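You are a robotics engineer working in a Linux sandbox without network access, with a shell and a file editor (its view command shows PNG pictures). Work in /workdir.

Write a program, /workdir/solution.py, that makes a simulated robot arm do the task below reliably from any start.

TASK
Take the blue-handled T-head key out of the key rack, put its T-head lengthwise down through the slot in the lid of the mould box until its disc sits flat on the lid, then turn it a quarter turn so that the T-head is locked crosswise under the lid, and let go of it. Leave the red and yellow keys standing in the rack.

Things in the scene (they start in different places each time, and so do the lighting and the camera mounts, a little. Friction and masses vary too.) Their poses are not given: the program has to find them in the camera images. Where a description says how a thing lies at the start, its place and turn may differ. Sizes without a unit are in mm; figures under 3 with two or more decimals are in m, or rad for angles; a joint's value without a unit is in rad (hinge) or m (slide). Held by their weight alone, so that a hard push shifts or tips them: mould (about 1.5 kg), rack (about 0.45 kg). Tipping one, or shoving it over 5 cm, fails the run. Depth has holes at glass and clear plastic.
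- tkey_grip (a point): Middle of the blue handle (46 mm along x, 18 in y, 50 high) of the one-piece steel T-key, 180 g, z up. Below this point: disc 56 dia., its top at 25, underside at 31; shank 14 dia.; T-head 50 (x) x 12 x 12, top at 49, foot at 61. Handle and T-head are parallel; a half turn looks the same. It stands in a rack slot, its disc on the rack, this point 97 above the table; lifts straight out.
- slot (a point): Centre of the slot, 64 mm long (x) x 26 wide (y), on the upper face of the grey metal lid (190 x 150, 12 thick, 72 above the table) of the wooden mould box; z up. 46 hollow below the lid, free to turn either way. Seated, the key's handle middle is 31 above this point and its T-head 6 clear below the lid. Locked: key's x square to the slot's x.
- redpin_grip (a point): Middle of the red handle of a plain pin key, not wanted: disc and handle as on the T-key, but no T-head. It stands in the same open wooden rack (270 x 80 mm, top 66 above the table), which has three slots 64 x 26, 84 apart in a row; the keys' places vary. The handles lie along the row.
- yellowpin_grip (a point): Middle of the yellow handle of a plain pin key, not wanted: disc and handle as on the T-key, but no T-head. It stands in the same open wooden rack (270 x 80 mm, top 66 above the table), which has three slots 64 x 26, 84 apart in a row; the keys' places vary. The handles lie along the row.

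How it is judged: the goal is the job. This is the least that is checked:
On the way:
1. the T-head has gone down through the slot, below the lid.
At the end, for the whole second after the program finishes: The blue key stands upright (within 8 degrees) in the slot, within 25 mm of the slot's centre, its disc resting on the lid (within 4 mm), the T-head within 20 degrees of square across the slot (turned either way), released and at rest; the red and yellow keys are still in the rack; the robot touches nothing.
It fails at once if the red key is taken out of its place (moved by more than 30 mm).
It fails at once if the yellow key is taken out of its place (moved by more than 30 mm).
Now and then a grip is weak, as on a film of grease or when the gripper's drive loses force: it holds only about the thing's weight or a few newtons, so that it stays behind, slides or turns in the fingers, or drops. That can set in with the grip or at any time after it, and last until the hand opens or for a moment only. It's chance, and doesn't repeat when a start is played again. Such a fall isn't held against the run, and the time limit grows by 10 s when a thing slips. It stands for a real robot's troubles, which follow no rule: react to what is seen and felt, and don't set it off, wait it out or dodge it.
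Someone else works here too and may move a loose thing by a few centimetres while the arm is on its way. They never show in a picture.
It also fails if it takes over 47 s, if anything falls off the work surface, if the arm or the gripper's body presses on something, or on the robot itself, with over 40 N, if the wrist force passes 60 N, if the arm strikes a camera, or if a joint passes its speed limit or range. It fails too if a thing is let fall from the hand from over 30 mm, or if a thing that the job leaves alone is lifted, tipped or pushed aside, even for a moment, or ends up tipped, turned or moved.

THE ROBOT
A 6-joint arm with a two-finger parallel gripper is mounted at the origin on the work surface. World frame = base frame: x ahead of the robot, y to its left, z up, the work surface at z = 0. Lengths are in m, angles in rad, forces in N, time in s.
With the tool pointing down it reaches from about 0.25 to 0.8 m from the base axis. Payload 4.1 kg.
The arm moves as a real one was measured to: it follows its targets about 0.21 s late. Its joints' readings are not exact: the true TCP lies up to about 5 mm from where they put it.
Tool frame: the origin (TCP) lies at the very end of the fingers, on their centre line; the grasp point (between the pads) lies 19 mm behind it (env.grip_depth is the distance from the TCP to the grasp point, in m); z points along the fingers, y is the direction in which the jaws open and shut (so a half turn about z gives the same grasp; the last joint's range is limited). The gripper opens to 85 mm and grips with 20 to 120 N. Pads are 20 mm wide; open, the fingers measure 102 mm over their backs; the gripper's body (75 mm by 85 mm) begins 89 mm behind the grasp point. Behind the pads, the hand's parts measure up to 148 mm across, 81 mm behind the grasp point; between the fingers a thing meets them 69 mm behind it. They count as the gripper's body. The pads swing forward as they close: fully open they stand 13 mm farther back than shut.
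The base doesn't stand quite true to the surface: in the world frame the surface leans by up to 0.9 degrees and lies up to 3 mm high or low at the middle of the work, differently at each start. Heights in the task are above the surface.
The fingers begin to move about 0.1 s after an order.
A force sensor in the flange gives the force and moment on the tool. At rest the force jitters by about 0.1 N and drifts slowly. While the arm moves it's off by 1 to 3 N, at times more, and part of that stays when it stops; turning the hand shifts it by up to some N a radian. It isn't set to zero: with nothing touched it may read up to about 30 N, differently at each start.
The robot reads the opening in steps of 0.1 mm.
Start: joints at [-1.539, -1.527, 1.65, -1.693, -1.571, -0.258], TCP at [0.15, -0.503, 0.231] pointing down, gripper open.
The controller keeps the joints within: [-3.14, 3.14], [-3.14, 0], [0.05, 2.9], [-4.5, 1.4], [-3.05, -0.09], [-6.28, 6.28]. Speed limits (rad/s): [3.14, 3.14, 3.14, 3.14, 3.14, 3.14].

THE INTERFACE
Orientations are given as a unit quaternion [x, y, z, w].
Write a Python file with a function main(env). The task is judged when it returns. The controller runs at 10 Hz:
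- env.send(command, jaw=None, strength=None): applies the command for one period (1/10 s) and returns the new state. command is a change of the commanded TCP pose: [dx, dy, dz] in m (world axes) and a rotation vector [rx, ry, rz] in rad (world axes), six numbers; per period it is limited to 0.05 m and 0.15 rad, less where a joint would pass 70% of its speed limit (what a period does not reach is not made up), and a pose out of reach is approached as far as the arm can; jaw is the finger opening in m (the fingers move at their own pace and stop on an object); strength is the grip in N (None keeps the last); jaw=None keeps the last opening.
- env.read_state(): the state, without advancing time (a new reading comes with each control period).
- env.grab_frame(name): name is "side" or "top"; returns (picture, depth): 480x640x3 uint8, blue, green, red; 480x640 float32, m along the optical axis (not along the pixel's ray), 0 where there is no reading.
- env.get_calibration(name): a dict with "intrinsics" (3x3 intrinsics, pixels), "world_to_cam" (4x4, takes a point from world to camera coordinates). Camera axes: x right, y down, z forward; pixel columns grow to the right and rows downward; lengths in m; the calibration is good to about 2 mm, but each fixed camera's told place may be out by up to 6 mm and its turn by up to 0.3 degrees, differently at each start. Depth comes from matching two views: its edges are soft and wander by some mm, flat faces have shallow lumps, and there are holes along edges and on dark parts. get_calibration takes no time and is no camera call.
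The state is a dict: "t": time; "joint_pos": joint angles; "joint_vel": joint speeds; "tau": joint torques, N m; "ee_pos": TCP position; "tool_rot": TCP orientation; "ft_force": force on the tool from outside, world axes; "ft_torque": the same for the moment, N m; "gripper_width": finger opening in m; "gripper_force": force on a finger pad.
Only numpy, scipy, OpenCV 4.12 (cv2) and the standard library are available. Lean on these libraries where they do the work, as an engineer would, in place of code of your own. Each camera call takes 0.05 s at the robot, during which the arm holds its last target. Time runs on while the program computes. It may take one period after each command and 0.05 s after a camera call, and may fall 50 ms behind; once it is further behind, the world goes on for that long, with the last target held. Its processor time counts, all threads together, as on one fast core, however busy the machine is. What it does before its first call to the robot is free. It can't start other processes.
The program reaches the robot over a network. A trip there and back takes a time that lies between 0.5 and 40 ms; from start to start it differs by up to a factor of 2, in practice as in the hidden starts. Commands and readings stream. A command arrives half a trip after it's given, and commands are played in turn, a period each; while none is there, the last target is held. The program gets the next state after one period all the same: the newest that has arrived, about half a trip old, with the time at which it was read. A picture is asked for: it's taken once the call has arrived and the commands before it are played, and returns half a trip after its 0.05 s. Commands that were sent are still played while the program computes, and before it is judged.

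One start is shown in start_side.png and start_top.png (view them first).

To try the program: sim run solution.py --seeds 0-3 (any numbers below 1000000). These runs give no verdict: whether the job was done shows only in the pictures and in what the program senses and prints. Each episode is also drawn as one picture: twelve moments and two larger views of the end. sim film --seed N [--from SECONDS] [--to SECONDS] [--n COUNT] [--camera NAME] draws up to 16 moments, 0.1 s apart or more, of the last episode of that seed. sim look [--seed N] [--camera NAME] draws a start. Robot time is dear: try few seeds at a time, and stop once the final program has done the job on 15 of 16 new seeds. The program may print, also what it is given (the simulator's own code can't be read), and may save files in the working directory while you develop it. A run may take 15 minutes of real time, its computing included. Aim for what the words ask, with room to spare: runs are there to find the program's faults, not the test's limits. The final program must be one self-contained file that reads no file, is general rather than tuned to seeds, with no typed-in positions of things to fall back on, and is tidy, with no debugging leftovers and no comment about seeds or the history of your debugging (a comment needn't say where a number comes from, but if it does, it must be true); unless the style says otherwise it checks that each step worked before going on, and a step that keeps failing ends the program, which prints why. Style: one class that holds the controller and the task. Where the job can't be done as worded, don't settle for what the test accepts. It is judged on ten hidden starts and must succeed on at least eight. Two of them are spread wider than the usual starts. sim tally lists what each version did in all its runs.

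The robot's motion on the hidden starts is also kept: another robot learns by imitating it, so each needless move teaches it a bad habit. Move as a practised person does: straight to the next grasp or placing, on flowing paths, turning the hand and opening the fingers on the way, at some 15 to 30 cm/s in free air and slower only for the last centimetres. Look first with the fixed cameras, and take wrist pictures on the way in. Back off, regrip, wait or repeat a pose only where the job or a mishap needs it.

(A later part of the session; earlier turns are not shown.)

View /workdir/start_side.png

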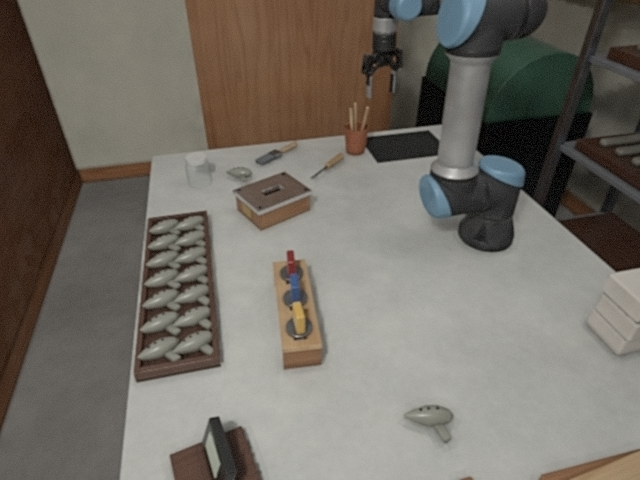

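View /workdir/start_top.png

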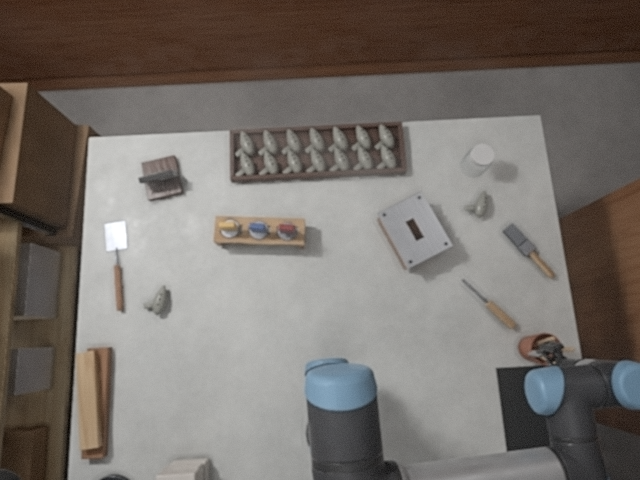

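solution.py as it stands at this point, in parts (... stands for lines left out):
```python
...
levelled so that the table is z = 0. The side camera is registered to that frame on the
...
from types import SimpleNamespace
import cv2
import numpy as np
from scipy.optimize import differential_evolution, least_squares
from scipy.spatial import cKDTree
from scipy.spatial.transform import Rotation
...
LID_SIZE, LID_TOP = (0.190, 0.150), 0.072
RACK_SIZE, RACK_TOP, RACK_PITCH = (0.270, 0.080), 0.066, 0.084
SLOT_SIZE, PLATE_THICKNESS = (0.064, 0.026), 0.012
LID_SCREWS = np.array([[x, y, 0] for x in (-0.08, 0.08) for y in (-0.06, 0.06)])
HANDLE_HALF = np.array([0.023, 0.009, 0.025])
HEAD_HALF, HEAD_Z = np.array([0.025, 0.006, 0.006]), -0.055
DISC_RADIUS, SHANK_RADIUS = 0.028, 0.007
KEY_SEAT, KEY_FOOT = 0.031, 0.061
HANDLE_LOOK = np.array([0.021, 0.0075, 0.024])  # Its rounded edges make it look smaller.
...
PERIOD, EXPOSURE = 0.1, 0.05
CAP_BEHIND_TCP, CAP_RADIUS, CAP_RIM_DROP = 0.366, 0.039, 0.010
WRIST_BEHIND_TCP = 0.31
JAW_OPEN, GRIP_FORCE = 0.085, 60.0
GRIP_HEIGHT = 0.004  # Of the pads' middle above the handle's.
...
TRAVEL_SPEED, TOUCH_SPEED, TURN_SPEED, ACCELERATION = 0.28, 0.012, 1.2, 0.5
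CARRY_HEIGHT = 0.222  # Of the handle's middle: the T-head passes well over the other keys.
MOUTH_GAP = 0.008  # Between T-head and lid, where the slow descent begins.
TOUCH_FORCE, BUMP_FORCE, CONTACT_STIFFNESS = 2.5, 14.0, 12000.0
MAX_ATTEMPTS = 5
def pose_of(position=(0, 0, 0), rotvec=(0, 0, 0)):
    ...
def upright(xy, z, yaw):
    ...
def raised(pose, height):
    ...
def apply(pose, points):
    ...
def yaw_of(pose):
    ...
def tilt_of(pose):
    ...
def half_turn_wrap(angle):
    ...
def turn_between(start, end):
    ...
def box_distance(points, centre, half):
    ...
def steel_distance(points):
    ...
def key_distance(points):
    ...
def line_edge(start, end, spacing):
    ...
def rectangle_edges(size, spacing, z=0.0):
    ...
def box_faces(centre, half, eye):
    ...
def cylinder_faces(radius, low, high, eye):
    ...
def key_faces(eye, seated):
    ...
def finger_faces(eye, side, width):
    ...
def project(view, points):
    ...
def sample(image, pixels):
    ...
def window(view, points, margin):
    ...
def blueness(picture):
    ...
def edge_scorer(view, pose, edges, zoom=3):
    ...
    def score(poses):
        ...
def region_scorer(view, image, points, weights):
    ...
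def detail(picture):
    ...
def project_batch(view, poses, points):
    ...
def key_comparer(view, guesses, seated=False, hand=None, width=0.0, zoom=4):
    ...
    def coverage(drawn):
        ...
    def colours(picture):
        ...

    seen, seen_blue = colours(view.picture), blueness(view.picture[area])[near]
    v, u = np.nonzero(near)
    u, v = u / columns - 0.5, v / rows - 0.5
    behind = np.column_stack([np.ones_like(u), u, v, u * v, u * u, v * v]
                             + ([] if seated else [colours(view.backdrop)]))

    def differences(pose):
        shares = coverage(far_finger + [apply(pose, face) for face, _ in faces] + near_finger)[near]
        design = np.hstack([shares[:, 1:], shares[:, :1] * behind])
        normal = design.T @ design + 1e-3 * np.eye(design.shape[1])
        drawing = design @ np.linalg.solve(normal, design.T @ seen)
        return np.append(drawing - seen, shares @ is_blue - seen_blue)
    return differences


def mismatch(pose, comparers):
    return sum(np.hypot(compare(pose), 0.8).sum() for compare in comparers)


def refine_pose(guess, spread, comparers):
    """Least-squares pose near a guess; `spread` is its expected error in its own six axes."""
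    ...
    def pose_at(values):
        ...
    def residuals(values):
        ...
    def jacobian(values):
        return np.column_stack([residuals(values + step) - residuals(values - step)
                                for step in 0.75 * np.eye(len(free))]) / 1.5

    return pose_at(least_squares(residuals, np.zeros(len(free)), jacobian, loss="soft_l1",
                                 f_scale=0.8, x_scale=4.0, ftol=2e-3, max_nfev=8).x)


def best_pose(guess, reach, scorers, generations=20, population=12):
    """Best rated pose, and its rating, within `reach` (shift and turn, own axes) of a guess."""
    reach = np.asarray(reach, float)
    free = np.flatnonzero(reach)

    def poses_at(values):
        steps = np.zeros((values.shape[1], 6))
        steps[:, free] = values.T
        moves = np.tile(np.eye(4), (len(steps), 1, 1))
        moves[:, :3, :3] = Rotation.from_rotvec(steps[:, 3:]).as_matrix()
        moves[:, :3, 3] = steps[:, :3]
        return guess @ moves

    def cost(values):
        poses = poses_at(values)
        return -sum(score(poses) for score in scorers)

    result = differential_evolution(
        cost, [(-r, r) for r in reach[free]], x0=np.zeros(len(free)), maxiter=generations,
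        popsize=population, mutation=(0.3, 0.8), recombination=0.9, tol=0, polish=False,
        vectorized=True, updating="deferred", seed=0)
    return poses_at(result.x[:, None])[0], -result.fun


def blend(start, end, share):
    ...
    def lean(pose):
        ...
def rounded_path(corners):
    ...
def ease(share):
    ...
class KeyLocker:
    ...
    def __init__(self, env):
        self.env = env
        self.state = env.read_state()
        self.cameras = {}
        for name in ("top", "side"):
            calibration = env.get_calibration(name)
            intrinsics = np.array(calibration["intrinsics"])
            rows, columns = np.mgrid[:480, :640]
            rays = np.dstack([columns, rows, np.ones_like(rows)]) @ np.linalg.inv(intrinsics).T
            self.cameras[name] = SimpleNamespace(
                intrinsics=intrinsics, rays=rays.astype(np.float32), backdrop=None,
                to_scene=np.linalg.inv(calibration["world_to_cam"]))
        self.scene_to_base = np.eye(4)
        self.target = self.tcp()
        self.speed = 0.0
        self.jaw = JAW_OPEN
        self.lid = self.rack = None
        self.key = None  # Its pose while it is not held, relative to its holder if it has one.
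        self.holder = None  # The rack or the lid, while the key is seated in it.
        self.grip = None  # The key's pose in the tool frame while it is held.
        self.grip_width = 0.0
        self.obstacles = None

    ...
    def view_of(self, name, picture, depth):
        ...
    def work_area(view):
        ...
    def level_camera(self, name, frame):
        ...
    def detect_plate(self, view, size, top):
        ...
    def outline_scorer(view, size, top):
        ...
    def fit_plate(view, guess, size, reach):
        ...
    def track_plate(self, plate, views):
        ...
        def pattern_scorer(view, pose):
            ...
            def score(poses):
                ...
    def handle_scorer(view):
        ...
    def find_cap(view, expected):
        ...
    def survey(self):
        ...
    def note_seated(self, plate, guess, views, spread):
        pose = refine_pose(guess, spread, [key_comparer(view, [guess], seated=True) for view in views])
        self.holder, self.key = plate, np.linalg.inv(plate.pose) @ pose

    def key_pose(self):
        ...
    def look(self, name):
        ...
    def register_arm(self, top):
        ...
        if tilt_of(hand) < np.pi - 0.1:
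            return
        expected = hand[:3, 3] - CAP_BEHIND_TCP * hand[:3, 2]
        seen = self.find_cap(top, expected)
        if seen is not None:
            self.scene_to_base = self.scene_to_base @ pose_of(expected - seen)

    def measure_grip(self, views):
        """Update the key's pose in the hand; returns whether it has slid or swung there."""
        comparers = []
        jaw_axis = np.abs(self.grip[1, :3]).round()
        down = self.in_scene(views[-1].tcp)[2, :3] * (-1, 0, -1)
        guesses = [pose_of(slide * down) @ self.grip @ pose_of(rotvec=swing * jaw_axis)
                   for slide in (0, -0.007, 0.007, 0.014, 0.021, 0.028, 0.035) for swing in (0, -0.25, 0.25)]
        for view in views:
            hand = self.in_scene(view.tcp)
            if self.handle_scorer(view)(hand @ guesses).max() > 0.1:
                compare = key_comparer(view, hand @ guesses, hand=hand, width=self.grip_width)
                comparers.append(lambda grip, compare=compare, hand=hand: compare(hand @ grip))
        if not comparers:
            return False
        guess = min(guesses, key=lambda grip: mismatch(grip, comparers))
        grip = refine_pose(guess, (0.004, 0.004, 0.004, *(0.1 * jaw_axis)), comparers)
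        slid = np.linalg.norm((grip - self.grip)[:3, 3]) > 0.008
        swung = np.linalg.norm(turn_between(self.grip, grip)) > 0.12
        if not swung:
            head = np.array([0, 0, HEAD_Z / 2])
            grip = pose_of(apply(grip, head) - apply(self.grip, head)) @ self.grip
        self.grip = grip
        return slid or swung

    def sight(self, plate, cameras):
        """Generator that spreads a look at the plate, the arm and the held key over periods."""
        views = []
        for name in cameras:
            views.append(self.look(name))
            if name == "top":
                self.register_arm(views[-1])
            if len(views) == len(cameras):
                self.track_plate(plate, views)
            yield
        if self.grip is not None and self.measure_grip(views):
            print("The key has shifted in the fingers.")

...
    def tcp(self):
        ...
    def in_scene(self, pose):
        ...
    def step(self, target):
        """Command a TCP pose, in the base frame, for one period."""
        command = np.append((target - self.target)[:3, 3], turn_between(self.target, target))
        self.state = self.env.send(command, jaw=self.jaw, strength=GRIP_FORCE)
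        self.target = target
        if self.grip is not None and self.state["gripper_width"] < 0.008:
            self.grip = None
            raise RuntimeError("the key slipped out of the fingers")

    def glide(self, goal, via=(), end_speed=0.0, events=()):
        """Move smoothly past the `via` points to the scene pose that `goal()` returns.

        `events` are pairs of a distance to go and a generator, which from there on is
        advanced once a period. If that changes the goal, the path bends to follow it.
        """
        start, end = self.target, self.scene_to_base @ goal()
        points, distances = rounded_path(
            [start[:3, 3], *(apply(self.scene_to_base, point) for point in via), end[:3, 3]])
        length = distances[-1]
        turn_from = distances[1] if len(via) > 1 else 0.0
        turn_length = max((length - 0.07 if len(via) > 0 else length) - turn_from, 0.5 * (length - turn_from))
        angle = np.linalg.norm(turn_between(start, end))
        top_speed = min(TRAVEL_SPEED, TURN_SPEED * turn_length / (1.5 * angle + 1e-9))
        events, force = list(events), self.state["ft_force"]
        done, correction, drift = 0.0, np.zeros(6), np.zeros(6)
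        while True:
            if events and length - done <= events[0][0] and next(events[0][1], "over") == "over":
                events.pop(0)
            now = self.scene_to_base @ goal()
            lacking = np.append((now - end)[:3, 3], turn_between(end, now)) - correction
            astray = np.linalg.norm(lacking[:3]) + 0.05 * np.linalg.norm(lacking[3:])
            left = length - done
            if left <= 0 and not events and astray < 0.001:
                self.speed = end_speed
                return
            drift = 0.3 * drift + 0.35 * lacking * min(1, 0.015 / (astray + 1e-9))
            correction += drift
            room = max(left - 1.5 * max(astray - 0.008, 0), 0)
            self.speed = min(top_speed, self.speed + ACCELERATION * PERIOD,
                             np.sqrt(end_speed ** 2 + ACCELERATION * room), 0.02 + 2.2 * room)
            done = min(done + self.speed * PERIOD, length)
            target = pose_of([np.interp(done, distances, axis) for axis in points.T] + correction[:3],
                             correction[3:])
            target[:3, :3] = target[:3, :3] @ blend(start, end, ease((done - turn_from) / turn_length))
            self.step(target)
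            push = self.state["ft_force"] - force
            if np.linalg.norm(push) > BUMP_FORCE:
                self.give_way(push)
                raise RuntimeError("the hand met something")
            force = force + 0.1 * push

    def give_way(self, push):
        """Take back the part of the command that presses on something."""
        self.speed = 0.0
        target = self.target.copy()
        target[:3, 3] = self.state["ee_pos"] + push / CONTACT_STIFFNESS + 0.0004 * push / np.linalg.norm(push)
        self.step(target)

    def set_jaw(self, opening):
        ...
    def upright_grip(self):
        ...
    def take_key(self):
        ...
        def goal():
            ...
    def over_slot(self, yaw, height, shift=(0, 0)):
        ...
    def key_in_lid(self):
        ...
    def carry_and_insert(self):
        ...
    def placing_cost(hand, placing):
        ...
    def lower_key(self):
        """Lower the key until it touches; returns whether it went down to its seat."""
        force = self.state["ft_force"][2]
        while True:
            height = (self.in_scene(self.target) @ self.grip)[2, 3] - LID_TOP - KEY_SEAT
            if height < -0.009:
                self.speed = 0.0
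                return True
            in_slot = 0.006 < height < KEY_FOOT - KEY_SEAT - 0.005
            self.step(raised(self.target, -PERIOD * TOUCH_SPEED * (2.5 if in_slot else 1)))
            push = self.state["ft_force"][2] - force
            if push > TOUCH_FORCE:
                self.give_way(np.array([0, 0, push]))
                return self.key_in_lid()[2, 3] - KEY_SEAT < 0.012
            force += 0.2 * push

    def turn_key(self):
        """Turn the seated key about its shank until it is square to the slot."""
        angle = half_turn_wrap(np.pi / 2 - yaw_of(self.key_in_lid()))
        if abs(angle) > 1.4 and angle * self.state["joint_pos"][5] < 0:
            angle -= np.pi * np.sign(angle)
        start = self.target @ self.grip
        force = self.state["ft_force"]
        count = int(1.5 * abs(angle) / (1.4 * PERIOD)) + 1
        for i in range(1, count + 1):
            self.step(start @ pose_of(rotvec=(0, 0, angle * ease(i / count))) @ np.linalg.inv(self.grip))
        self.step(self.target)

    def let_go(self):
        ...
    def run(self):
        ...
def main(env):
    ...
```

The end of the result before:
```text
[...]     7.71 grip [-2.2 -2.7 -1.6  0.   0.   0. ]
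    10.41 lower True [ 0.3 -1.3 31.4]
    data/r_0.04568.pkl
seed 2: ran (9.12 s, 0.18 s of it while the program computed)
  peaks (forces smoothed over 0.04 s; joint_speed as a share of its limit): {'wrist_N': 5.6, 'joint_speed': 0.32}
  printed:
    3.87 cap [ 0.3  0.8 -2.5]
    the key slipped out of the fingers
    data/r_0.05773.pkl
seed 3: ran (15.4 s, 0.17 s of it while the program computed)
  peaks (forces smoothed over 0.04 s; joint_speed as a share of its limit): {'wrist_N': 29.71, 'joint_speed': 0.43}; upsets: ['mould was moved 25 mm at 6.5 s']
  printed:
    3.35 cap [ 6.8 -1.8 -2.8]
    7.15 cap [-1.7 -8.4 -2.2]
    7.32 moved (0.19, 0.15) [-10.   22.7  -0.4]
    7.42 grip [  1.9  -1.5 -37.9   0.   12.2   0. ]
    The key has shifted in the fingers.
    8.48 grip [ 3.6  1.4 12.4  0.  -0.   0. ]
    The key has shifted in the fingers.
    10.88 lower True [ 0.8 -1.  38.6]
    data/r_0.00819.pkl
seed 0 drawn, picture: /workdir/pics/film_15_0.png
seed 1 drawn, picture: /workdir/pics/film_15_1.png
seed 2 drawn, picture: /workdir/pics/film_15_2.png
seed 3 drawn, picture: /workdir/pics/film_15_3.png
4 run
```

```bash
cd /workdir; cat > rl.py <<'E'
import pickle,glob,time,sys
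exec(open('solution.py').read())
cv2.setNumThreads(1);np.set_printoptions(precision=1,suppress=True,linewidth=170)
def rel(a,b):
    m=np.linalg.inv(a)@b;return np.r_[m[:3,3]*1e3,np.degrees(Rotation.from_matrix(m[:3,:3]).as_rotvec())]
class Env:
    grip_depth=.0188
    def __init__(s,d): s.d=d;s.i=0;s.s=d['frames'][0][2]
    def read_state(s): return s.s
    def get_calibration(s,n): return s.d['cal'][n]
    def grab_frame(s,n):
        f=s.d['frames'][s.i];assert f[0]==n;s.i+=1;s.s=f[3];return f[1]
def load(f):
    d=pickle.load(open(f if '/' in f else 'data/r_0.%s.pkl'%f,'rb'));k=KeyLocker(Env(d));k.survey();return d,k
def view(k,i):
    f=k.env.d['frames'][i];k.env.i=i;k.state=f[2];k.scene_to_base=f[4];k.grip=f[5];k.grip_width=.018;return k.look(f[0])
def ovk(v,poses,half=26,z=6):
    u,w=project(v,apply(poses[0],np.array([0,0,-.025]))).astype(int);im=cv2.resize(v.picture[w-half:w+half,u-half:u+half],None,fx=z,fy=z,interpolation=cv2.INTER_CUBIC)
    im=cv2.convertScaleAbs(im,alpha=1.3)
    for P,c in zip(poses,[(0,255,0),(0,0,255)]):
        for f,_ in key_faces(apply(np.linalg.inv(P),v.eye),False): cv2.polylines(im,[cv2.convexHull(np.round((project(v,apply(P,f))-(u-half,w-half)+.5)*z-.5).astype(np.int32))],True,c)
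    return im
def sheet(T,n=6):
    T=T+[T[0]*0]*(-len(T)%n);cv2.imwrite('a.png',np.vstack([np.hstack(T[i:i+n]) for i in range(0,len(T),n)]))
def log(d,a,b):
    for c,j,s in d['log']:
        if a<s['t']<b: print('%.2f'%s['t'],c[:3]*1e3,s['ee_pos']*1e3,s['ft_force']-d['log'][0][2]['ft_force'],(s['ft_torque']-d['log'][0][2]['ft_torque'])*100,j,'%.1f %.1f'%(s['gripper_width']*1e3,s['gripper_force']))
E
cat > t4.py <<'E'
exec(open('rl.py').read())
T=[]
for f,a,b in(('02183',9,10.6),('04568',0,0),('05773',4.6,7.5),('00819',4.4,7.6)):
    d,k=load(f);print(f);log(d,a,b)
    for i,fr in enumerate(d['frames']):
        if fr[5] is not None and fr[0]=='side':
            print('frame',fr[2]['t'],fr[3]['t'],(fr[3]['ee_pos']-fr[2]['ee_pos'])*1e3)
            v=view(k,i);H=k.in_scene(v.tcp);g=k.grip;k.measure_grip([v]);T+=[ovk(v,[H@g]),ovk(v,[H@k.grip])]
sheet(T,4)
E
python3 t4.py
```

View /workdir/a.png

View /workdir/pics/film_15_2.png

```text
02183
9.10 [ 0.   0.  -1.2] [ 512.1 -208.8  127.2] [-4.  -0.2 -2. ] [-10.6   9.2  -2.2] 0.0 15.8 60.6
9.20 [ 0.   0.  -1.2] [ 512.1 -208.7  126. ] [-3.5 -0.3 -1.8] [-9.8  7.8 -2.5] 0.0 15.8 60.6
9.30 [ 0.   0.  -1.2] [ 512.1 -208.7  124.8] [-3.5 -0.1 -1.6] [-9.7  7.6 -2.4] 0.0 15.8 60.6
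9.40 [ 0.   0.  -1.2] [ 512.1 -208.7  123.6] [-3.5  0.1 -1.7] [-9.4  8.6 -2. ] 0.0 15.8 60.6
9.50 [ 0.   0.  -1.2] [ 512.1 -208.7  122.4] [-3.5  0.1 -2.2] [-9.2  7.6 -2.7] 0.0 15.8 60.6
9.60 [ 0.   0.  -1.2] [ 512.1 -208.7  121.2] [-3.3 -0.3 -1.5] [-10.    8.8  -2.7] 0.0 15.8 60.6
9.70 [ 0.   0.  -1.2] [ 512.1 -208.7  120. ] [-3.5 -0.4 -1.9] [-10.9   8.4  -2.6] 0.0 15.8 60.6
9.80 [ 0.   0.  -1.2] [ 512.1 -208.7  118.8] [-3.4 -0.2 -1.8] [-10.7   7.9  -2.5] 0.0 15.8 60.6
9.90 [ 0.   0.  -1.2] [ 512.1 -208.7  117.6] [-3.7  0.  -1.6] [-10.6   7.5  -2.8] 0.0 15.8 60.6
10.00 [ 0.  0. -3.] [ 512.1 -208.7  116.4] [-3.6 -0.2 -1.7] [-11.5   7.9  -3.1] 0.0 15.8 60.6
10.10 [ 0.  0. -3.] [ 512.6 -209.1  115.7] [-8.4  2.5 24.3] [ 89.2 173.7   2.4] 0.0 15.8 63.7
10.20 [ 0.4 -0.3  9. ] [ 513.2 -209.5  115.1] [-14.1   5.4  44.8] [201.4 357.6   6.4] 0.0 15.8 66.2
10.30 [ 0.  -0.1  5. ] [ 513.  -209.3  115.8] [-5.5  1.4 12.1] [60.6 90.7 -1.7] 0.0 15.8 62.4
10.40 [  1.2  -0.6 -10.5] [ 512.5 -209.   117.7] [-3.8  0.7 -1.7] [-7.  10.6 -1.8] 0.0 15.8 60.6
10.50 [-1.7 -4.4  1.7] [ 513.  -209.4  117.3] [-3.3  0.6 -1.8] [-5.6  7.4 -1.8] 0.0 15.8 60.6
frame 7.8667 7.9333 [-1.6 -8.2 -4.9]
frame 8.4333 8.5 [-0.3  0.8 -3.9]
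frame 12.4667 12.5333 [-0.4 -1.   0.4]
04568
frame 6.975 7.0417 [-2.  -6.9 -4.8]
frame 7.5417 7.6083 [-0.7 -0.6 -4.3]
05773
4.70 [ 0.   0.  -4.6] [532.1 307.8 102.1] [ 0.1 -1.1  0.5] [-6.8 -0.4  1.7] 0.046 72.8 0.0
4.80 [ 0.   0.  -3.6] [532.1 307.8  96.1] [ 0.3 -0.1 -0.3] [-7.2 -0.6  0.8] 0.046 57.9 0.0
4.90 [ 0.   0.  -2.8] [532.1 307.9  91.3] [-0.1 -0.7  0.1] [-6.6  0.1  1.5] 0.046 46.2 0.0
5.00 [ 0.   0.  -0.9] [532.1 307.9  87.5] [-0.4 -0.2 -1. ] [-7.8 -0.5  0.6] 0.046 46.1 0.0
5.10 [0. 0. 0.] [532.1 308.   85. ] [ 0.2 -0.8 -0.5] [-7.1  0.1  1.5] 0.0 46.1 0.0
5.20 [0. 0. 0.] [532.1 308.   83.8] [-0.2 -0.4 -0.1] [-7.1  0.2  1. ] 0.0 33.9 0.0
5.30 [0. 0. 0.] [532.1 308.   83.3] [-0.4 -0.5  0.2] [-9.9 -1.1  1.3] 0.0 18.8 0.0
5.40 [0. 0. 0.] [532.4 308.1  83.5] [-1.2 -0.8  5.9] [-14.4  34.5   2.4] 0.0 15.7 60.7
5.50 [-0.  -0.1  5. ] [532.3 308.   83.5] [-0.7 -0.5  2.5] [-4.5  7.7  1.2] 0.0 15.7 60.4
5.60 [-0.1 -0.1 10. ] [532.  307.9  84.9] [-0.4 -0.  -1.8] [-9.3 -0.2  1.2] 0.0 17.4 16.7
5.70 [-0.1 -0.2 15. ] [532.  307.8  90.5] [ 0.3 -0.4 -1.2] [-5.6  1.9  1.4] 0.0 17.7 6.4
5.80 [-0.1 -0.4 20. ] [532.  307.8 100.5] [-0.2 -0.4 -1.8] [-6.6  5.7  1.1] 0.0 17.7 5.0
5.90 [ 0.3 -4.1 24.6] [532.1 307.5 115.2] [-0.2 -0.7 -1.6] [-5.8 -4.1  0.2] 0.0 17.4 7.3
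6.00 [  1.5 -13.3  24.4] [532.5 305.6 134.7] [-0.5  0.  -1.1] [1.8 0.6 1.1] 0.0 2.8 0.0
6.10 [ -9.8 -24.5   9.4] [533.2 298.8 156.8] [-0.2  1.1 -0.4] [ 9.  -9.9  1.4] 0.0 0.0 0.0
6.20 [ -9.8 -24.5   9.4] [530.2 284.1 175. ] [ 1.1  1.2 -0.3] [ 2.6 -5.7  1.7] 0.0 0.0 0.0
6.30 [ -9.8 -24.5   9.4] [523.4 263.6 188.5] [ 1.2 -0.2 -0.3] [-2.8 -3.6  1.1] 0.0 0.0 0.0
6.40 [ -9.8 -24.5   9.4] [514.9 240.6 199.7] [-0.7 -0.4 -0.4] [-5.3 -0.6  0.4] 0.0 0.0 0.0
6.50 [ -9.8 -24.5   9.4] [505.6 216.7 209.8] [-0.  -0.6  0.2] [-6.  -1.3  0.6] 0.0 0.0 0.0
6.60 [ -9.5 -23.7   9.1] [496.  192.4 219.4] [-0.7 -1.5 -0.7] [-7.5 -0.   0.7] 0.0 0.0 0.0
6.70 [ -8.6 -21.4   8.2] [486.4 168.3 228.8] [ 0.7  0.6 -1.4] [-8.6  0.2  0.8] 0.0 0.0 0.0
6.80 [ -7.7 -19.1   7.3] [477.2 145.3 237.6] [ 1.7  0.6 -0.4] [-10.5   0.9   0.6] 0.0 0.0 0.0
6.90 [ -6.4 -15.9   6.1] [468.6 124.2 245.6] [-0.7 -0.7  0.2] [-11.8   0.2   0.7] 0.0 0.0 0.0
7.00 [ -5.  -12.4   4.8] [460.9 105.6 252.7] [ 0.6 -0.9  0. ] [-11.4   1.6   1.1] 0.0 0.0 0.0
7.10 [-3.9 -9.7  3.7] [454.4  90.  258.7] [-0.2 -0.2  0.5] [-12.3   1.4   1.2] 0.0 0.0 0.0
7.20 [-3.  -7.6  2.9] [449.1  77.3 263.5] [-0.5 -0.4 -0.2] [-12.    0.5   0.6] 0.0 0.0 0.0
7.30 [-2.4 -5.9  2.3] [444.9  67.2 267.4] [ 0.3 -0.5  0.4] [-10.8   1.2   1. ] 0.0 0.0 0.0
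7.40 [-1.8 -4.6  1.8] [441.6  59.3 270.4] [-0.3  0.  -0.2] [-9.8  1.3  0.3] 0.0 0.0 0.0
00819
4.48 [-0.   0.  -0.8] [534.2 147.3  84.8] [ 0.1 -0.1  0.3] [ 1.2  1.  -0.3] 0.046 46.1 0.0
4.58 [0. 0. 0.] [534.1 147.3  82.3] [ 0.1 -0.5  0.2] [1.1 1.  0.2] 0.0 46.1 0.0
4.68 [0. 0. 0.] [534.1 147.3  81.1] [ 0.2 -0.1 -0.1] [ 1.4  1.5 -0.6] 0.0 33.9 0.0
4.78 [0. 0. 0.] [534.1 147.3  80.6] [-3.1  0.2  1.4] [15.5 82.3  1.1] 0.0 18.9 1.0
4.88 [0. 0. 0.] [534.3 147.3  80.9] [-3.  -0.1  8.1] [-6.2 95.4 -0.2] 0.0 15.7 60.4
4.98 [-0.1  0.   5. ] [534.3 147.3  80.9] [-1.1  0.4  2.1] [ 1.5 36.8 -0.5] 0.0 15.7 59.9
5.08 [-0.1  0.  10. ] [533.9 147.3  82.3] [ 0.9 -0.6 -3. ] [2.2 0.5 0.4] 0.0 15.7 59.3
5.18 [-0.2  0.  15. ] [533.8 147.3  87.8] [ 0.2 -0.6 -4. ] [1.7 0.3 0.1] 0.0 15.7 59.3
5.28 [-0.3 -0.2 20. ] [533.8 147.3  97.8] [ 0.6 -0.6 -4.6] [1.5 0.6 0.3] 0.0 15.7 59.3
5.38 [-0.2 -3.9 24.6] [533.8 147.1 112.5] [ 1.3 -0.4 -3.2] [5.2 1.3 0.5] 0.0 15.7 59.3
5.48 [  0.  -13.1  24.5] [533.8 145.3 132. ] [ 0.   0.4 -3.3] [14.3  1.1  0. ] 0.0 15.7 59.3
5.58 [  0.4 -22.3  16.5] [534.1 138.8 154.2] [ 0.7  0.8 -2.9] [21.3  1.2  0.5] 0.0 15.7 59.3
5.68 [  0.7 -26.8   7.7] [534.5 125.1 174.8] [-0.3  0.9 -1.3] [18.7  1.4  0.5] 0.0 15.7 59.3
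5.78 [  0.8 -27.9   1.7] [535.  104.9 189.9] [ 0.5 -0.4 -2. ] [12.5  0.4  0.7] 0.0 15.7 59.3
5.88 [  0.8 -28.    0. ] [535.6  80.4 198.6] [-1.1  2.  -2. ] [6.6 1.2 0.1] 0.0 15.7 59.3
5.98 [  0.8 -28.    0. ] [536.2  53.9 202.6] [-0.2  0.4 -1.9] [4.  1.4 0.2] 0.0 15.7 59.3
6.08 [  0.8 -28.    0. ] [537.   26.5 204.2] [ 0.4 -0.8 -3.6] [ 3.   1.6 -0.6] 0.0 15.7 59.3
6.18 [  0.8 -28.    0. ] [537.8  -1.2 204.9] [ 1.3 -1.8 -2.4] [ 1.1  1.  -0.8] 0.0 15.7 59.3
6.28 [  0.8 -28.    0. ] [538.7 -29.  205.1] [ 0.2  0.1 -2.1] [ 1.3  1.6 -0.7] 0.0 15.7 59.3
6.38 [  0.8 -28.    0. ] [539.5 -56.9 205.2] [ 0.9 -0.2 -3.1] [ 1.2  0.5 -1.1] 0.0 15.7 59.3
6.48 [  0.8 -28.    0. ] [540.3 -84.9 205.3] [ 0.3 -1.2 -1.9] [ 0.9  1.7 -2.1] 0.0 15.7 59.3
6.58 [  0.8 -28.    0. ] [ 541.2 -112.8  205.4] [-0.2 -0.4 -1.7] [ 1.4  1.7 -2.2] 0.0 15.7 59.3
6.68 [  0.8 -28.    0. ] [ 542.  -140.7  205.4] [-0.4  0.2 -2.8] [ 0.9  2.5 -2.1] 0.0 15.7 59.3
6.78 [  0.8 -28.   -0.3] [ 542.8 -168.7  205.5] [ 1.4 -0.7 -3.5] [ 1.7  1.8 -2.9] 0.0 15.7 59.3
6.88 [  0.8 -25.7  -2.7] [ 543.7 -196.6  205.4] [-0.  -1.4 -3.7] [-0.6  1.2 -2.9] 0.0 15.7 59.3
6.98 [  0.8 -22.3  -6.3] [ 544.5 -223.7  204.2] [ 0.9 -1.2 -2.5] [-4.7  0.8 -2.1] 0.0 15.7 59.3
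7.08 [  0.7 -17.3 -11.1] [ 545.2 -248.7  200.8] [ 1.  -2.  -1.9] [-7.7  1.6 -2.9] 0.0 15.7 59.3
7.25 [ -0.1 -12.  -13.6] [ 545.7 -279.8  189.9] [ 0.1 -2.1 -2. ] [-7.1  3.2 -3.5] 0.0 15.7 59.3
7.42 [-3.4  0.5 -8.4] [ 545.5 -296.8  177.3] [ 0.  -2.1 -2.8] [-11.7  -0.3  -3. ] 0.0 15.7 59.3
7.52 [-2.8  2.   2.2] [ 544.3 -300.9  170.7] [ 1.1 -2.  -3.7] [-6.7 -2.9 -2.6] 0.0 15.7 59.3
frame 7.25 7.3167 [ 0.2 -8.1 -4.9]
frame 8.3167 8.3833 [-0.7  0.6 -2. ]
```

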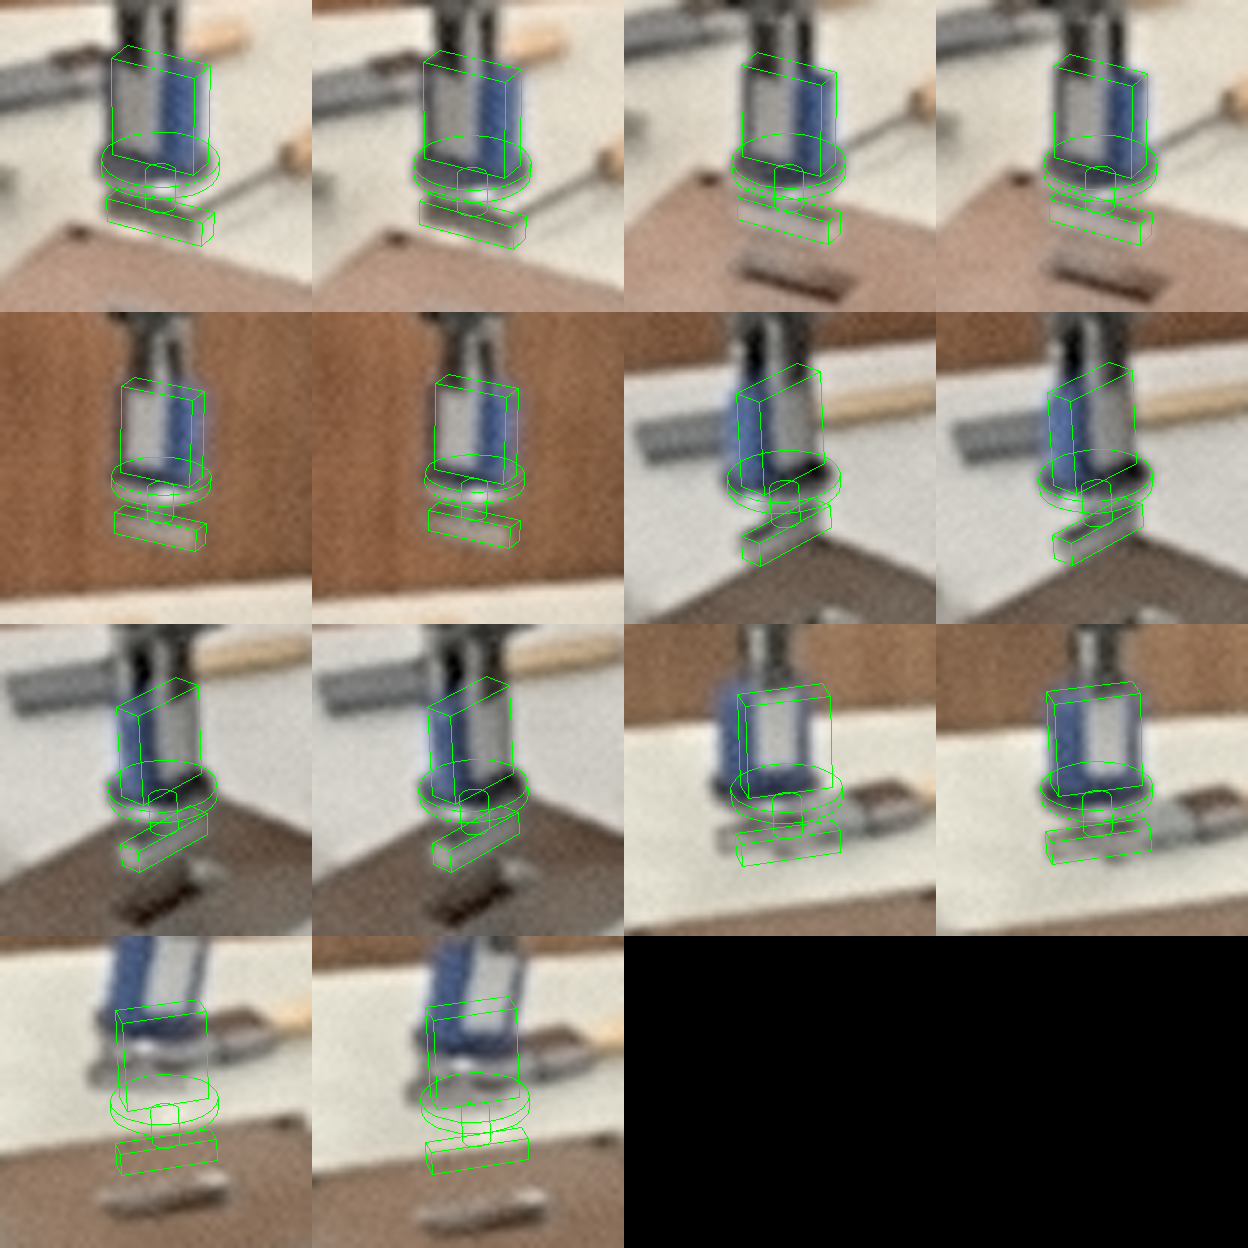

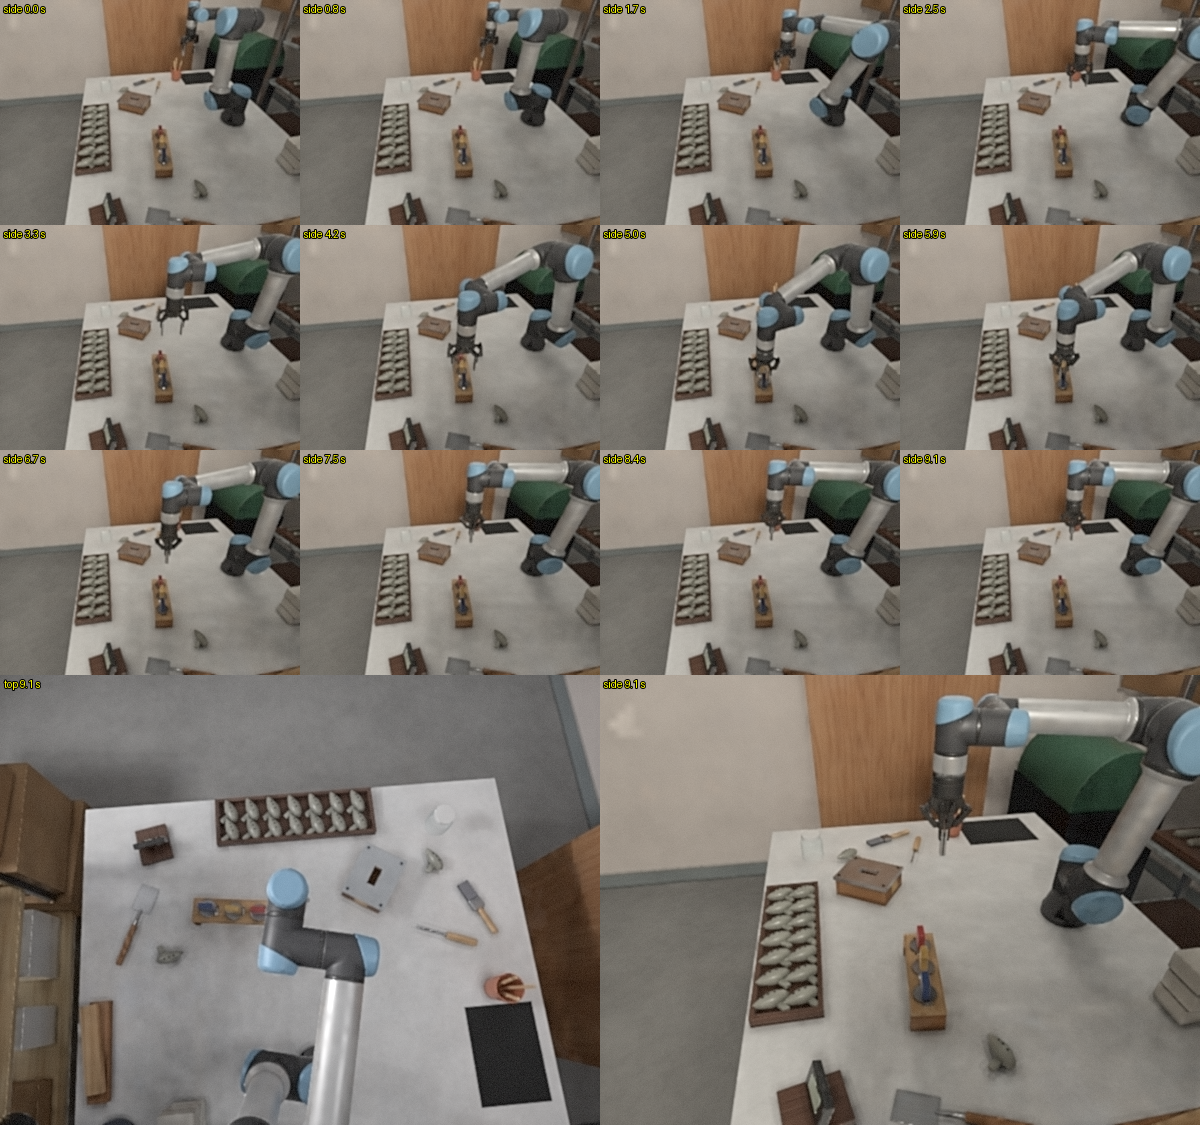

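```bash
cd /workdir; cat > ed.py <<'E'
s=open('solution.py').read()
def cut(a,b,new):
    global s
    i=s.index(a);j=s.index(b,i) if b else len(s);s=s[:i]+new+s[j:]
def rep(a,b):
    global s
    assert a in s,a
    s=s.replace(a,b)
def save(): open('solution.py','w').write(s)
E
python3 - <<'E'
exec(open('ed.py').read())
rep("0.1, 0.05\n","0.1, 0.044\n")
rep('''    def differences(pose):
        shares = coverage(far_finger + [apply(pose, face) for face, _ in faces] + near_finger)[near]''','''    def differences(pose, shift=0.0):
        drawn = far_finger + [apply(pose, face) for face, _ in faces] + near_finger
        shares = coverage([face + shift for face in drawn])[near]''')
rep("shares @ is_blue - seen_blue)","2 * (shares @ is_blue - seen_blue))")
cut("def mismatch","def best_pose",'''def mismatch(differences):
    return np.sum(np.hypot(differences, 0.8) - 0.8)


def fit_drawing(differences, starts, spread, units):
    """Parameters that make `differences` least, from the best start, and what mismatch is left.

    `spread` is how far from zero each is expected; one of its `units` is a third of a pixel.
    """
    units = np.asarray(units)

    def residuals(values):
        return np.append(differences(values * units), np.tile(values * units / spread / 3, 9))

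    def jacobian(values):
        return np.column_stack([residuals(values + step) - residuals(values - step)
                                for step in 0.75 * np.eye(len(units))]) / 1.5

    start = min(np.divide(starts, units), key=lambda values: mismatch(residuals(values)))
    result = least_squares(lambda step: residuals(start + step), np.zeros(len(units)),
                           lambda step: jacobian(start + step),
                           loss="soft_l1", f_scale=0.8, x_scale=4.0, ftol=1e-3, max_nfev=7)
    return (start + result.x) * units, mismatch(result.fun)


def refine_key(guess, spread, views, seated):
    """Key pose that best matches the views; `spread` is the guess's error in its own six axes."""
    comparers = [key_comparer(view, [guess], seated) for view in views]
    free = np.eye(6)[np.flatnonzero(spread)]

    def pose_at(values):
        return guess @ pose_of(*(values @ free).reshape(2, 3))

    values, _ = fit_drawing(lambda values: np.concatenate([compare(pose_at(values)) for compare in comparers]),
                            [np.zeros(len(free))], free @ spread, free @ np.repeat((0.001, 0.04), 3))
    return pose_at(values)


''')
rep("refine_pose(guess, spread, [key_comparer(view, [guess], seated=True) for view in views])","refine_key(guess, spread, views, seated=True)")
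cut("    def measure_grip","    def sight",'''    def measure_grip(self, view):
        """Correct the hand's place by the held key's image; returns whether the key has slipped."""
        hand = self.in_scene(view.tcp)
        ray = (hand @ self.grip)[:3, 3] - view.eye
        across = np.array([np.cross(ray, (0, 0, 1)), np.cross(np.cross(ray, (0, 0, 1)), ray)])
        across /= np.linalg.norm(across, axis=1, keepdims=True)
        pads = pose_of((0, 0, -self.env.grip_depth))

        def slipped(sideways=0.0, forward=0.0, swing=0.0):
            return pads @ pose_of((sideways, 0, forward), (0, swing, 0)) @ np.linalg.inv(pads) @ self.grip

        def differences(values):
            return compare(hand @ slipped(*values[2:]), values[:2] @ across)

        slips = [(-slide * hand[2, 0], -slide * hand[2, 2], swing)
                 for slide in np.arange(-0.007, 0.036, 0.007) for swing in (0, -0.25, 0.25)]
        poses = np.array([hand @ slipped(*slip) for slip in slips])
        if self.handle_scorer(view)(poses).max() < 0.05:
            return False
        compare = key_comparer(view, poses, hand=hand, width=self.grip_width)
        offset, firm = fit_drawing(differences, [(side, 0) for side in (0, -0.005, 0.005)],
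                                   (0.004, 0.003), (0.001, 0.001))
        values, loose = fit_drawing(differences, [(*offset, *slip) for slip in slips],
                                    (0.004, 0.002, 0.005, 0.02, 0.2), (0.001, 0.001, 0.001, 0.001, 0.04))
        self.dbg = offset*1e3, values*1e3, firm, loose
        has_slipped = loose < 0.8 * firm and (np.hypot(*values[2:4]) > 0.006 or abs(values[4]) > 0.1)
        if has_slipped:
            offset, self.grip = values[:2], slipped(*values[2:])
        self.scene_to_base = self.scene_to_base @ pose_of(-offset[0] * across[0])
        return has_slipped

''')
rep("self.measure_grip(views):","self.measure_grip(views[-1]):")
rep('''            in_slot = 0.006 < height < KEY_FOOT - KEY_SEAT - 0.005
''','''            in_slot = height > 0.006 and self.key_in_lid()[2, 3] < KEY_FOOT - 0.004
''')
rep('''            if np.linalg.norm(push) > BUMP_FORCE:''','''            if np.linalg.norm(push) > BUMP_FORCE and push @ (target[:3, 3] - self.state["ee_pos"]) < 0:''')
rep('''        events, force = list(events), self.state["ft_force"]\n''','''        events = list(events)\n''')
rep('''            push = self.state["ft_force"] - force
''','''            push = self.push
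''')
rep('''            force = force + 0.1 * push\n''','')
rep('''        self.target = target
''','''        self.target = target
        self.push = self.state["ft_force"] - self.free_force
        self.free_force = self.free_force + np.clip(0.25 * self.push, -0.4, 0.4)
''')
rep('''        self.speed = 0.0
        self.jaw =''','''        self.speed = 0.0
        self.free_force = self.state["ft_force"]  # Follows the sensor's drift.
        self.push = np.zeros(3)
        self.jaw =''')
rep('''        force = self.state["ft_force"][2]\n''','')
rep('''            push = self.state["ft_force"][2] - force
            if push > TOUCH_FORCE:
                self.give_way(np.array([0, 0, push]))''','''            if self.push[2] > TOUCH_FORCE:
                self.give_way(self.push * (0, 0, 1))''')
rep("            force += 0.2 * push\n","")
rep('''        force = self.state["ft_force"]\n''','')
save()
E
sed -i "s/s.p('grip',rel(a,s.grip))/s.p('grip',r,getattr(s,'dbg',0))/" rec.txt
cat > t4.py <<'E'
exec(open('rl.py').read())
for f in('02183','04568','00819'):
    d,k=load(f);print(f);g=None
    for i,fr in enumerate(d['frames']):
        if fr[5] is not None and fr[0]=='side':
            v=view(k,i);g=k.grip if g is None else g;k.grip=g;t=time.process_time();print(k.measure_grip(v),k.dbg,time.process_time()-t)
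            v=view(k,i);k.grip=pose_of((0,0,-.01))@g@pose_of(rotvec=(0,.15,0));print('    fake',k.measure_grip(v),k.dbg,rel(g,k.grip))
E
OMP_NUM_THREADS=1 python3 t4.py
cat > touch.txt <<'E'
    def turn_key(s):
        g=raised(s.in_scene(s.target),.018);s.glide(lambda:g)
        for _ in range(4): s.step(s.target)
        c=s.target.copy();out=[]
        for ax in(1,0):
            w=[]
            for sg in(1,-1):
                dv=sg*s.lid.pose[:3,ax];f0=s.state['ft_force']
                for i in range(30):
                    s.step(pose_of(dv*.0007)@s.target)
                    if (s.state['ft_force']-f0)@dv<-2: break
                w.append((s.state['ee_pos']-c[:3,3])@s.lid.pose[:3,ax])
                for _ in range(5): s.step(c)
            out.append(w)
        out=np.array(out[::-1])*1e3;s.p('walls',out.ravel(),'true centre rel. aim, world',s.lid.pose[:2,:2]@out.mean(1),'lid',s.lid.pose[:2,3]*1e3,np.degrees(yaw_of(s.lid.pose)))
    def let_go(s): pass
E
(cat solution.py; sed '/#EXTRA/r touch.txt' rec.txt) > dev.py; sim run dev.py --seeds 0-7
```

```text
02183
False (array([-3.2,  0.8]), array([-3.4,  1.5, -0.8,  0.5, 11.9]), np.float64(273.7208336245608), np.float64(265.98165441596853)) 0.06958528399999997
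    fake True (array([-1.8, -1.8]), array([  -3.4,    2.1,   -2. ,   10.4, -125.6]), np.float64(555.107099549846), np.float64(295.0354114115672)) [ 1.3  0.  -0.5  0.   1.4  0. ]
False (array([-3. ,  1.1]), array([-3.6,  1.7, -1.5,  0.4, 15.8]), np.float64(231.67124243460597), np.float64(218.09896007712982)) 0.07368404699999997
    fake True (array([-1.9, -0.7]), array([  -3.4,    1.9,   -2.1,   10.4, -118.2]), np.float64(477.07044275634075), np.float64(254.22433998482322)) [ 1.4  0.  -0.4  0.   1.8  0. ]
False (array([-4.7,  0.8]), array([-5.5,  1.2, -3.1, -0.4, 27.5]), np.float64(241.7895639553094), np.float64(213.01985967611537)) 0.0811967629999999
    fake True (array([-3.9, -1.1]), array([  -5.6,    1.7,   -3.8,   10. , -115.1]), np.float64(454.48757062711985), np.float64(233.80137568477244)) [3.1 0.  0.  0.  2.  0. ]
04568
False (array([-4.2,  1.5]), array([ -4.6,   2.1,   2. ,   0.9, -36.1]), np.float64(255.09313521422047), np.float64(243.00546054446164)) 0.06044606699999999
    fake True (array([-5.1, -4.7]), array([  -4.4,    2.4,    0.4,   10.6, -194.2]), np.float64(467.9139427538886), np.float64(299.2239573807175)) [-1.6  0.  -0.8  0.  -2.5  0. ]
False (array([-3.8,  1.9]), array([ -4.4,   2.4,   1.9,   1.5, -30.1]), np.float64(264.8739745724705), np.float64(255.6898665015009)) 0.064215299
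    fake True (array([-5.6,  2.8]), array([  -4. ,    5. ,   -0. ,   14.2, -189.9]), np.float64(530.0595657471015), np.float64(306.36261301216985)) [-1.1  0.  -4.3  0.  -2.3  0. ]
00819
False (array([-9.1,  4.1]), array([-7.3,  7.6, -3.9,  4. ,  3. ]), np.float64(521.5547242177087), np.float64(433.71528621105756)) 0.08382580399999995
    fake True (array([-9.4, -0.2]), array([  -7.1,    7.8,   -4.8,   14.4, -140.2]), np.float64(742.486379234967), np.float64(410.98256142008256)) [ 3.9  0.  -4.4  0.   0.6  0. ]
False (array([-10. ,   5.6]), array([-8.1,  8. , -3.6,  3.2, 53.6]), np.float64(522.3914323972649), np.float64(440.5705113708293)) 0.08442657500000017
    fake True (array([-10.5,  -0.5]), array([ -8. ,   7.6,  -4. ,  12.9, -94.9]), np.float64(696.4298926945257), np.float64(404.0319843054631)) [ 3.4  0.  -3.   0.   3.2  0. ]
seed 0: ran (21.04 s, 0.18 s of it while the program computed)
  peaks (forces smoothed over 0.04 s; joint_speed as a share of its limit): {'wrist_N': 24.71, 'joint_speed': 0.24}
  printed:
    3.88 cap [ 2.6 -0.9 -1.6]
    7.77 cap [-0.8 -5.7  2.2]
    8.03 grip False (array([-3.3,  2.1]), array([-3.3,  2.1,  0. ,  0. ,  0. ]), np.float64(276.24650355767847), np.float64(276.6209611844281))
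    8.60 grip False (array([0. , 1.9]), array([-0.4,  2.1, -0.9, -0.4,  9.8]), np.float64(221.22017533341136), np.float64(197.55807486660854))
    11.50 lower True [-1.1  0.2 30.1]
    19.60 walls [ 9.6 -5.1  5.9 -8.6] true centre rel. aim, world [-0.9  2.5] lid [ 513.9 -212.2] 141.1805564051394
    data/r_0.02183.pkl
seed 1: ran (19.95 s, 0.18 s of it while the program computed)
  peaks (forces smoothed over 0.04 s; joint_speed as a share of its limit): {'wrist_N': 14.28, 'joint_speed': 0.3}
  printed:
    3.38 cap [ 6.5 -6.2 -0.5]
    6.88 cap [-3.  -5.3  1.5]
    7.14 grip False (array([-3.5,  2.5]), array([ -4.1,   2.5,   2.4,   0.5, -12.9]), np.float64(263.74151657498373), np.float64(239.54339180766618))
    7.71 grip False (array([0.9, 3.3]), array([ -0.1,   2.8,   2.8,   0.3, -28.7]), np.float64(251.97755886056032), np.float64(231.56199543876974))
    10.51 lower True [ 0.3 -0.6 30.6]
    18.51 walls [12.2 -2.5  9.5 -4.6] true centre rel. aim, world [2.5 4.9] lid [ 516.8 -250.7] 36.24546468520555
    data/r_0.04568.pkl
seed 2: ran (30.5 s, 0.28 s of it while the program computed)
  peaks (forces smoothed over 0.04 s; joint_speed as a share of its limit): {'wrist_N': 18.55, 'joint_speed': 0.41}; upsets: ['mould was moved 19 mm at 8.1 s']
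  printed:
    3.86 cap [ 0.8  1.9 -3.2]
    8.05 cap [ -1.9 -13.5   2.2]
    8.21 moved (0.19, 0.15) [-20.2  -1.3   1.1]
    8.31 grip False (array([-9.7,  5.8]), array([-6.4,  6.1,  4.6,  1.9,  4.6]), np.float64(356.80463958528446), np.float64(270.630090110928))
    8.87 grip False (array([0.3, 5.6]), array([ 3.1,  5.8,  4. ,  1.3, 90.9]), np.float64(441.7519684607642), np.float64(334.3096794650197))
    10.27 lower False [-0.6  0.3 58.4]
    The T-head met the lid; aiming again.
    10.73 cap [8.4 0.5 0.8]
    11.00 grip False (array([-7.8,  6. ]), array([-5.7,  6.2,  4.1,  1.2, 74.6]), np.float64(392.6961528985512), np.float64(330.66832846774605))
    12.60 lower False [-0.5  0.  57.9]
    The T-head met the lid; aiming again.
    13.07 cap [ 7.8 -1.2 -0.4]
    13.32 grip False (array([-7.5,  5.9]), array([-5.9,  6. ,  3.9,  1. , 76.3]), np.float64(383.9203033390021), np.float64(329.8745677998704))
    14.88 lower False [-0.6  6.  59.1]
    The T-head met the lid; aiming again.
    15.23 cap [ 7.6 -0.7  0.2]
    15.50 grip False (array([-7.9,  5.8]), array([-6.2,  6.4,  3.5,  1.8, 53.6]), np.float64(408.48576582414665), np.float64(346.74974600964595))
    17.10 lower False [-0.6 -6.  58.1]
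    The T-head met the lid; aiming again.
    17.57 cap [ 8.  -0.2  0. ]
    17.83 grip False (array([-7.6,  5.4]), array([-6.2,  6.1,  3.8,  1.1, 67.4]), np.float64(404.0559057254073), np.float64(350.935133818913))
    21.03 lower True [ 5.1  0.4 28.8]
    29.03 walls [ 10.2  -4.4   2.3 -11.7] true centre rel. aim, world [-0.   5.5] lid [ 617.3 -251. ] 148.14630179724801
    data/r_0.05773.pkl
seed 3: ran (22.33 s, 0.18 s of it while the program computed)
  peaks (forces smoothed over 0.04 s; joint_speed as a share of its limit): {'wrist_N': 17.13, 'joint_speed': 0.3}; upsets: ['mould was moved 25 mm at 6.5 s']
  printed:
    3.36 cap [ 7.5 -0.8 -4. ]
    7.16 cap [ -2.4 -11.1  -1.5]
    7.33 moved (0.19, 0.15) [-10.   22.7  -0.3]
    7.42 grip False (array([-8.9,  5.6]), array([-7.2,  7.6, -3.5,  2.5, 18.9]), np.float64(502.0242726515525), np.float64(445.9202457419336))
    8.09 grip False (array([-1. ,  6.5]), array([-0.1,  8.8, -2.2,  3. , 28.8]), np.float64(476.3257026356723), np.float64(450.6651907852786))
    9.29 lower False [ 0.4 -0.2 60.7]
    The T-head met the lid; aiming again.
    9.65 cap [9.3 2.1 0.2]
    9.91 grip False (array([-8.6,  4.9]), array([-8. ,  6.9, -2.4,  2.6, -5.5]), np.float64(482.5891821341351), np.float64(455.09014915637846))
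    12.91 lower True [ 0.  -0.1 30.6]
    20.91 walls [ 8.7 -6.1 13.1 -1. ] true centre rel. aim, world [0.6 6.2] lid [ 530.8 -283.4] 6.21659105628594
    data/r_0.00819.pkl
seed 4: ran (21.23 s, 0.15 s of it while the program computed)
  peaks (forces smoothed over 0.04 s; joint_speed as a share of its limit): {'wrist_N': 12.33, 'joint_speed': 0.38}
  printed:
    3.94 cap [5.3 4.6 1.6]
    8.15 cap [ -0.3 -10.5   1.8]
    8.42 grip False (array([-5.7,  3.1]), array([-3.1,  3.2,  3.3,  0.8, 41.4]), np.float64(299.5856770624182), np.float64(246.9942024363288))
    8.98 grip False (array([0.3, 3.9]), array([ 2.4,  5. ,  2.8,  1.9, 30.1]), np.float64(256.39350971798194), np.float64(226.7920459169455))
    11.78 lower True [-0.5 -0.2 30.5]
    19.78 walls [ 11.8  -3.    3.  -10.9] true centre rel. aim, world [-1.5  5.8] lid [ 562.5 -272.4] 146.06534186157077
    data/r_0.01249.pkl
seed 5: ran (20.7 s, 0.14 s of it while the program computed)
  peaks (forces smoothed over 0.04 s; joint_speed as a share of its limit): {'wrist_N': 21.31, 'joint_speed': 0.53}
  printed:
    3.52 cap [ 3.8  1.2 -1.1]
    7.42 cap [ 0.3 -8.   0.5]
    7.69 grip True (array([-6.5,  1. ]), array([-4. ,  2.7,  5.3,  3.1, 14.1]), np.float64(466.2355331538722), np.float64(294.0057158763632))
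    The key has shifted in the fingers.
    8.26 grip False (array([-0.3,  3.2]), array([-0.2,  2.9,  0.2, -0.7,  2.9]), np.float64(310.9629026934457), np.float64(311.0166545636789))
    11.26 lower True [-0.8  0.7 28.4]
    19.26 walls [  8.   -6.6   3.9 -10.3] true centre rel. aim, world [0.2 3.2] lid [ 475.4 -123.2] 162.66827821335647
    data/r_0.06182.pkl
seed 6: ran (21.92 s, 0.17 s of it while the program computed)
  peaks (forces smoothed over 0.04 s; joint_speed as a share of its limit): {'wrist_N': 10.36, 'joint_speed': 0.43}
  printed:
    4.26 cap [11.9  1.6 -2.8]
    8.75 cap [ -3.4 -11.2  -0.6]
    9.02 grip False (array([-8.3,  4.1]), array([-6.7,  5.5,  2.9,  2.7, -3.8]), np.float64(324.81096168845045), np.float64(275.55211952710175))
    9.68 grip False (array([-0.3,  4. ]), array([ 1.1,  6.1,  2.7,  3.1, -2.1]), np.float64(297.33274484808464), np.float64(257.2208406045514))
    12.48 lower True [-0.6  0.1 30.4]
    20.48 walls [ 11.   -3.7   1.6 -12.4] true centre rel. aim, world [-2.7  5.9] lid [ 627.2 -256. ] 170.51882605030752
    data/r_0.00517.pkl
seed 7: ran (20.2 s, 0.15 s of it while the program computed)
  peaks (forces smoothed over 0.04 s; joint_speed as a share of its limit): {'wrist_N': 11.47, 'joint_speed': 0.5}
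  printed:
    3.33 cap [ 6.5  1.6 -1.8]
    7.23 cap [ -0.7 -10.   -0.1]
    7.50 grip False (array([-9.1,  4.3]), array([-6.7,  5. ,  3.5,  1.9, 34.4]), np.float64(335.32397984778714), np.float64(248.01358253589166))
    8.07 grip False (array([-0.4,  4.7]), array([ 1.8,  5.2,  3.4,  1.4, 55.8]), np.float64(320.72911291691116), np.float64(253.29409886247652))
    10.87 lower True [-0.1  0.6 30.4]
    18.77 walls [ 11.6  -3.    1.6 -11.8] true centre rel. aim, world [-2.1  6.3] lid [ 621.5 -244.6] 158.26876135638614
    data/r_0.01750.pkl
seed 0 drawn, picture: /workdir/pics/film_23_0.png
seed 1 drawn, picture: /workdir/pics/film_23_1.png
seed 2 drawn, picture: /workdir/pics/film_23_2.png
seed 3 drawn, picture: /workdir/pics/film_23_3.png
seed 4 drawn, picture: /workdir/pics/film_23_4.png
seed 5 drawn, picture: /workdir/pics/film_23_5.png
seed 6 drawn, picture: /workdir/pics/film_23_6.png
seed 7 drawn, picture: /workdir/pics/film_23_7.png
8 run
```

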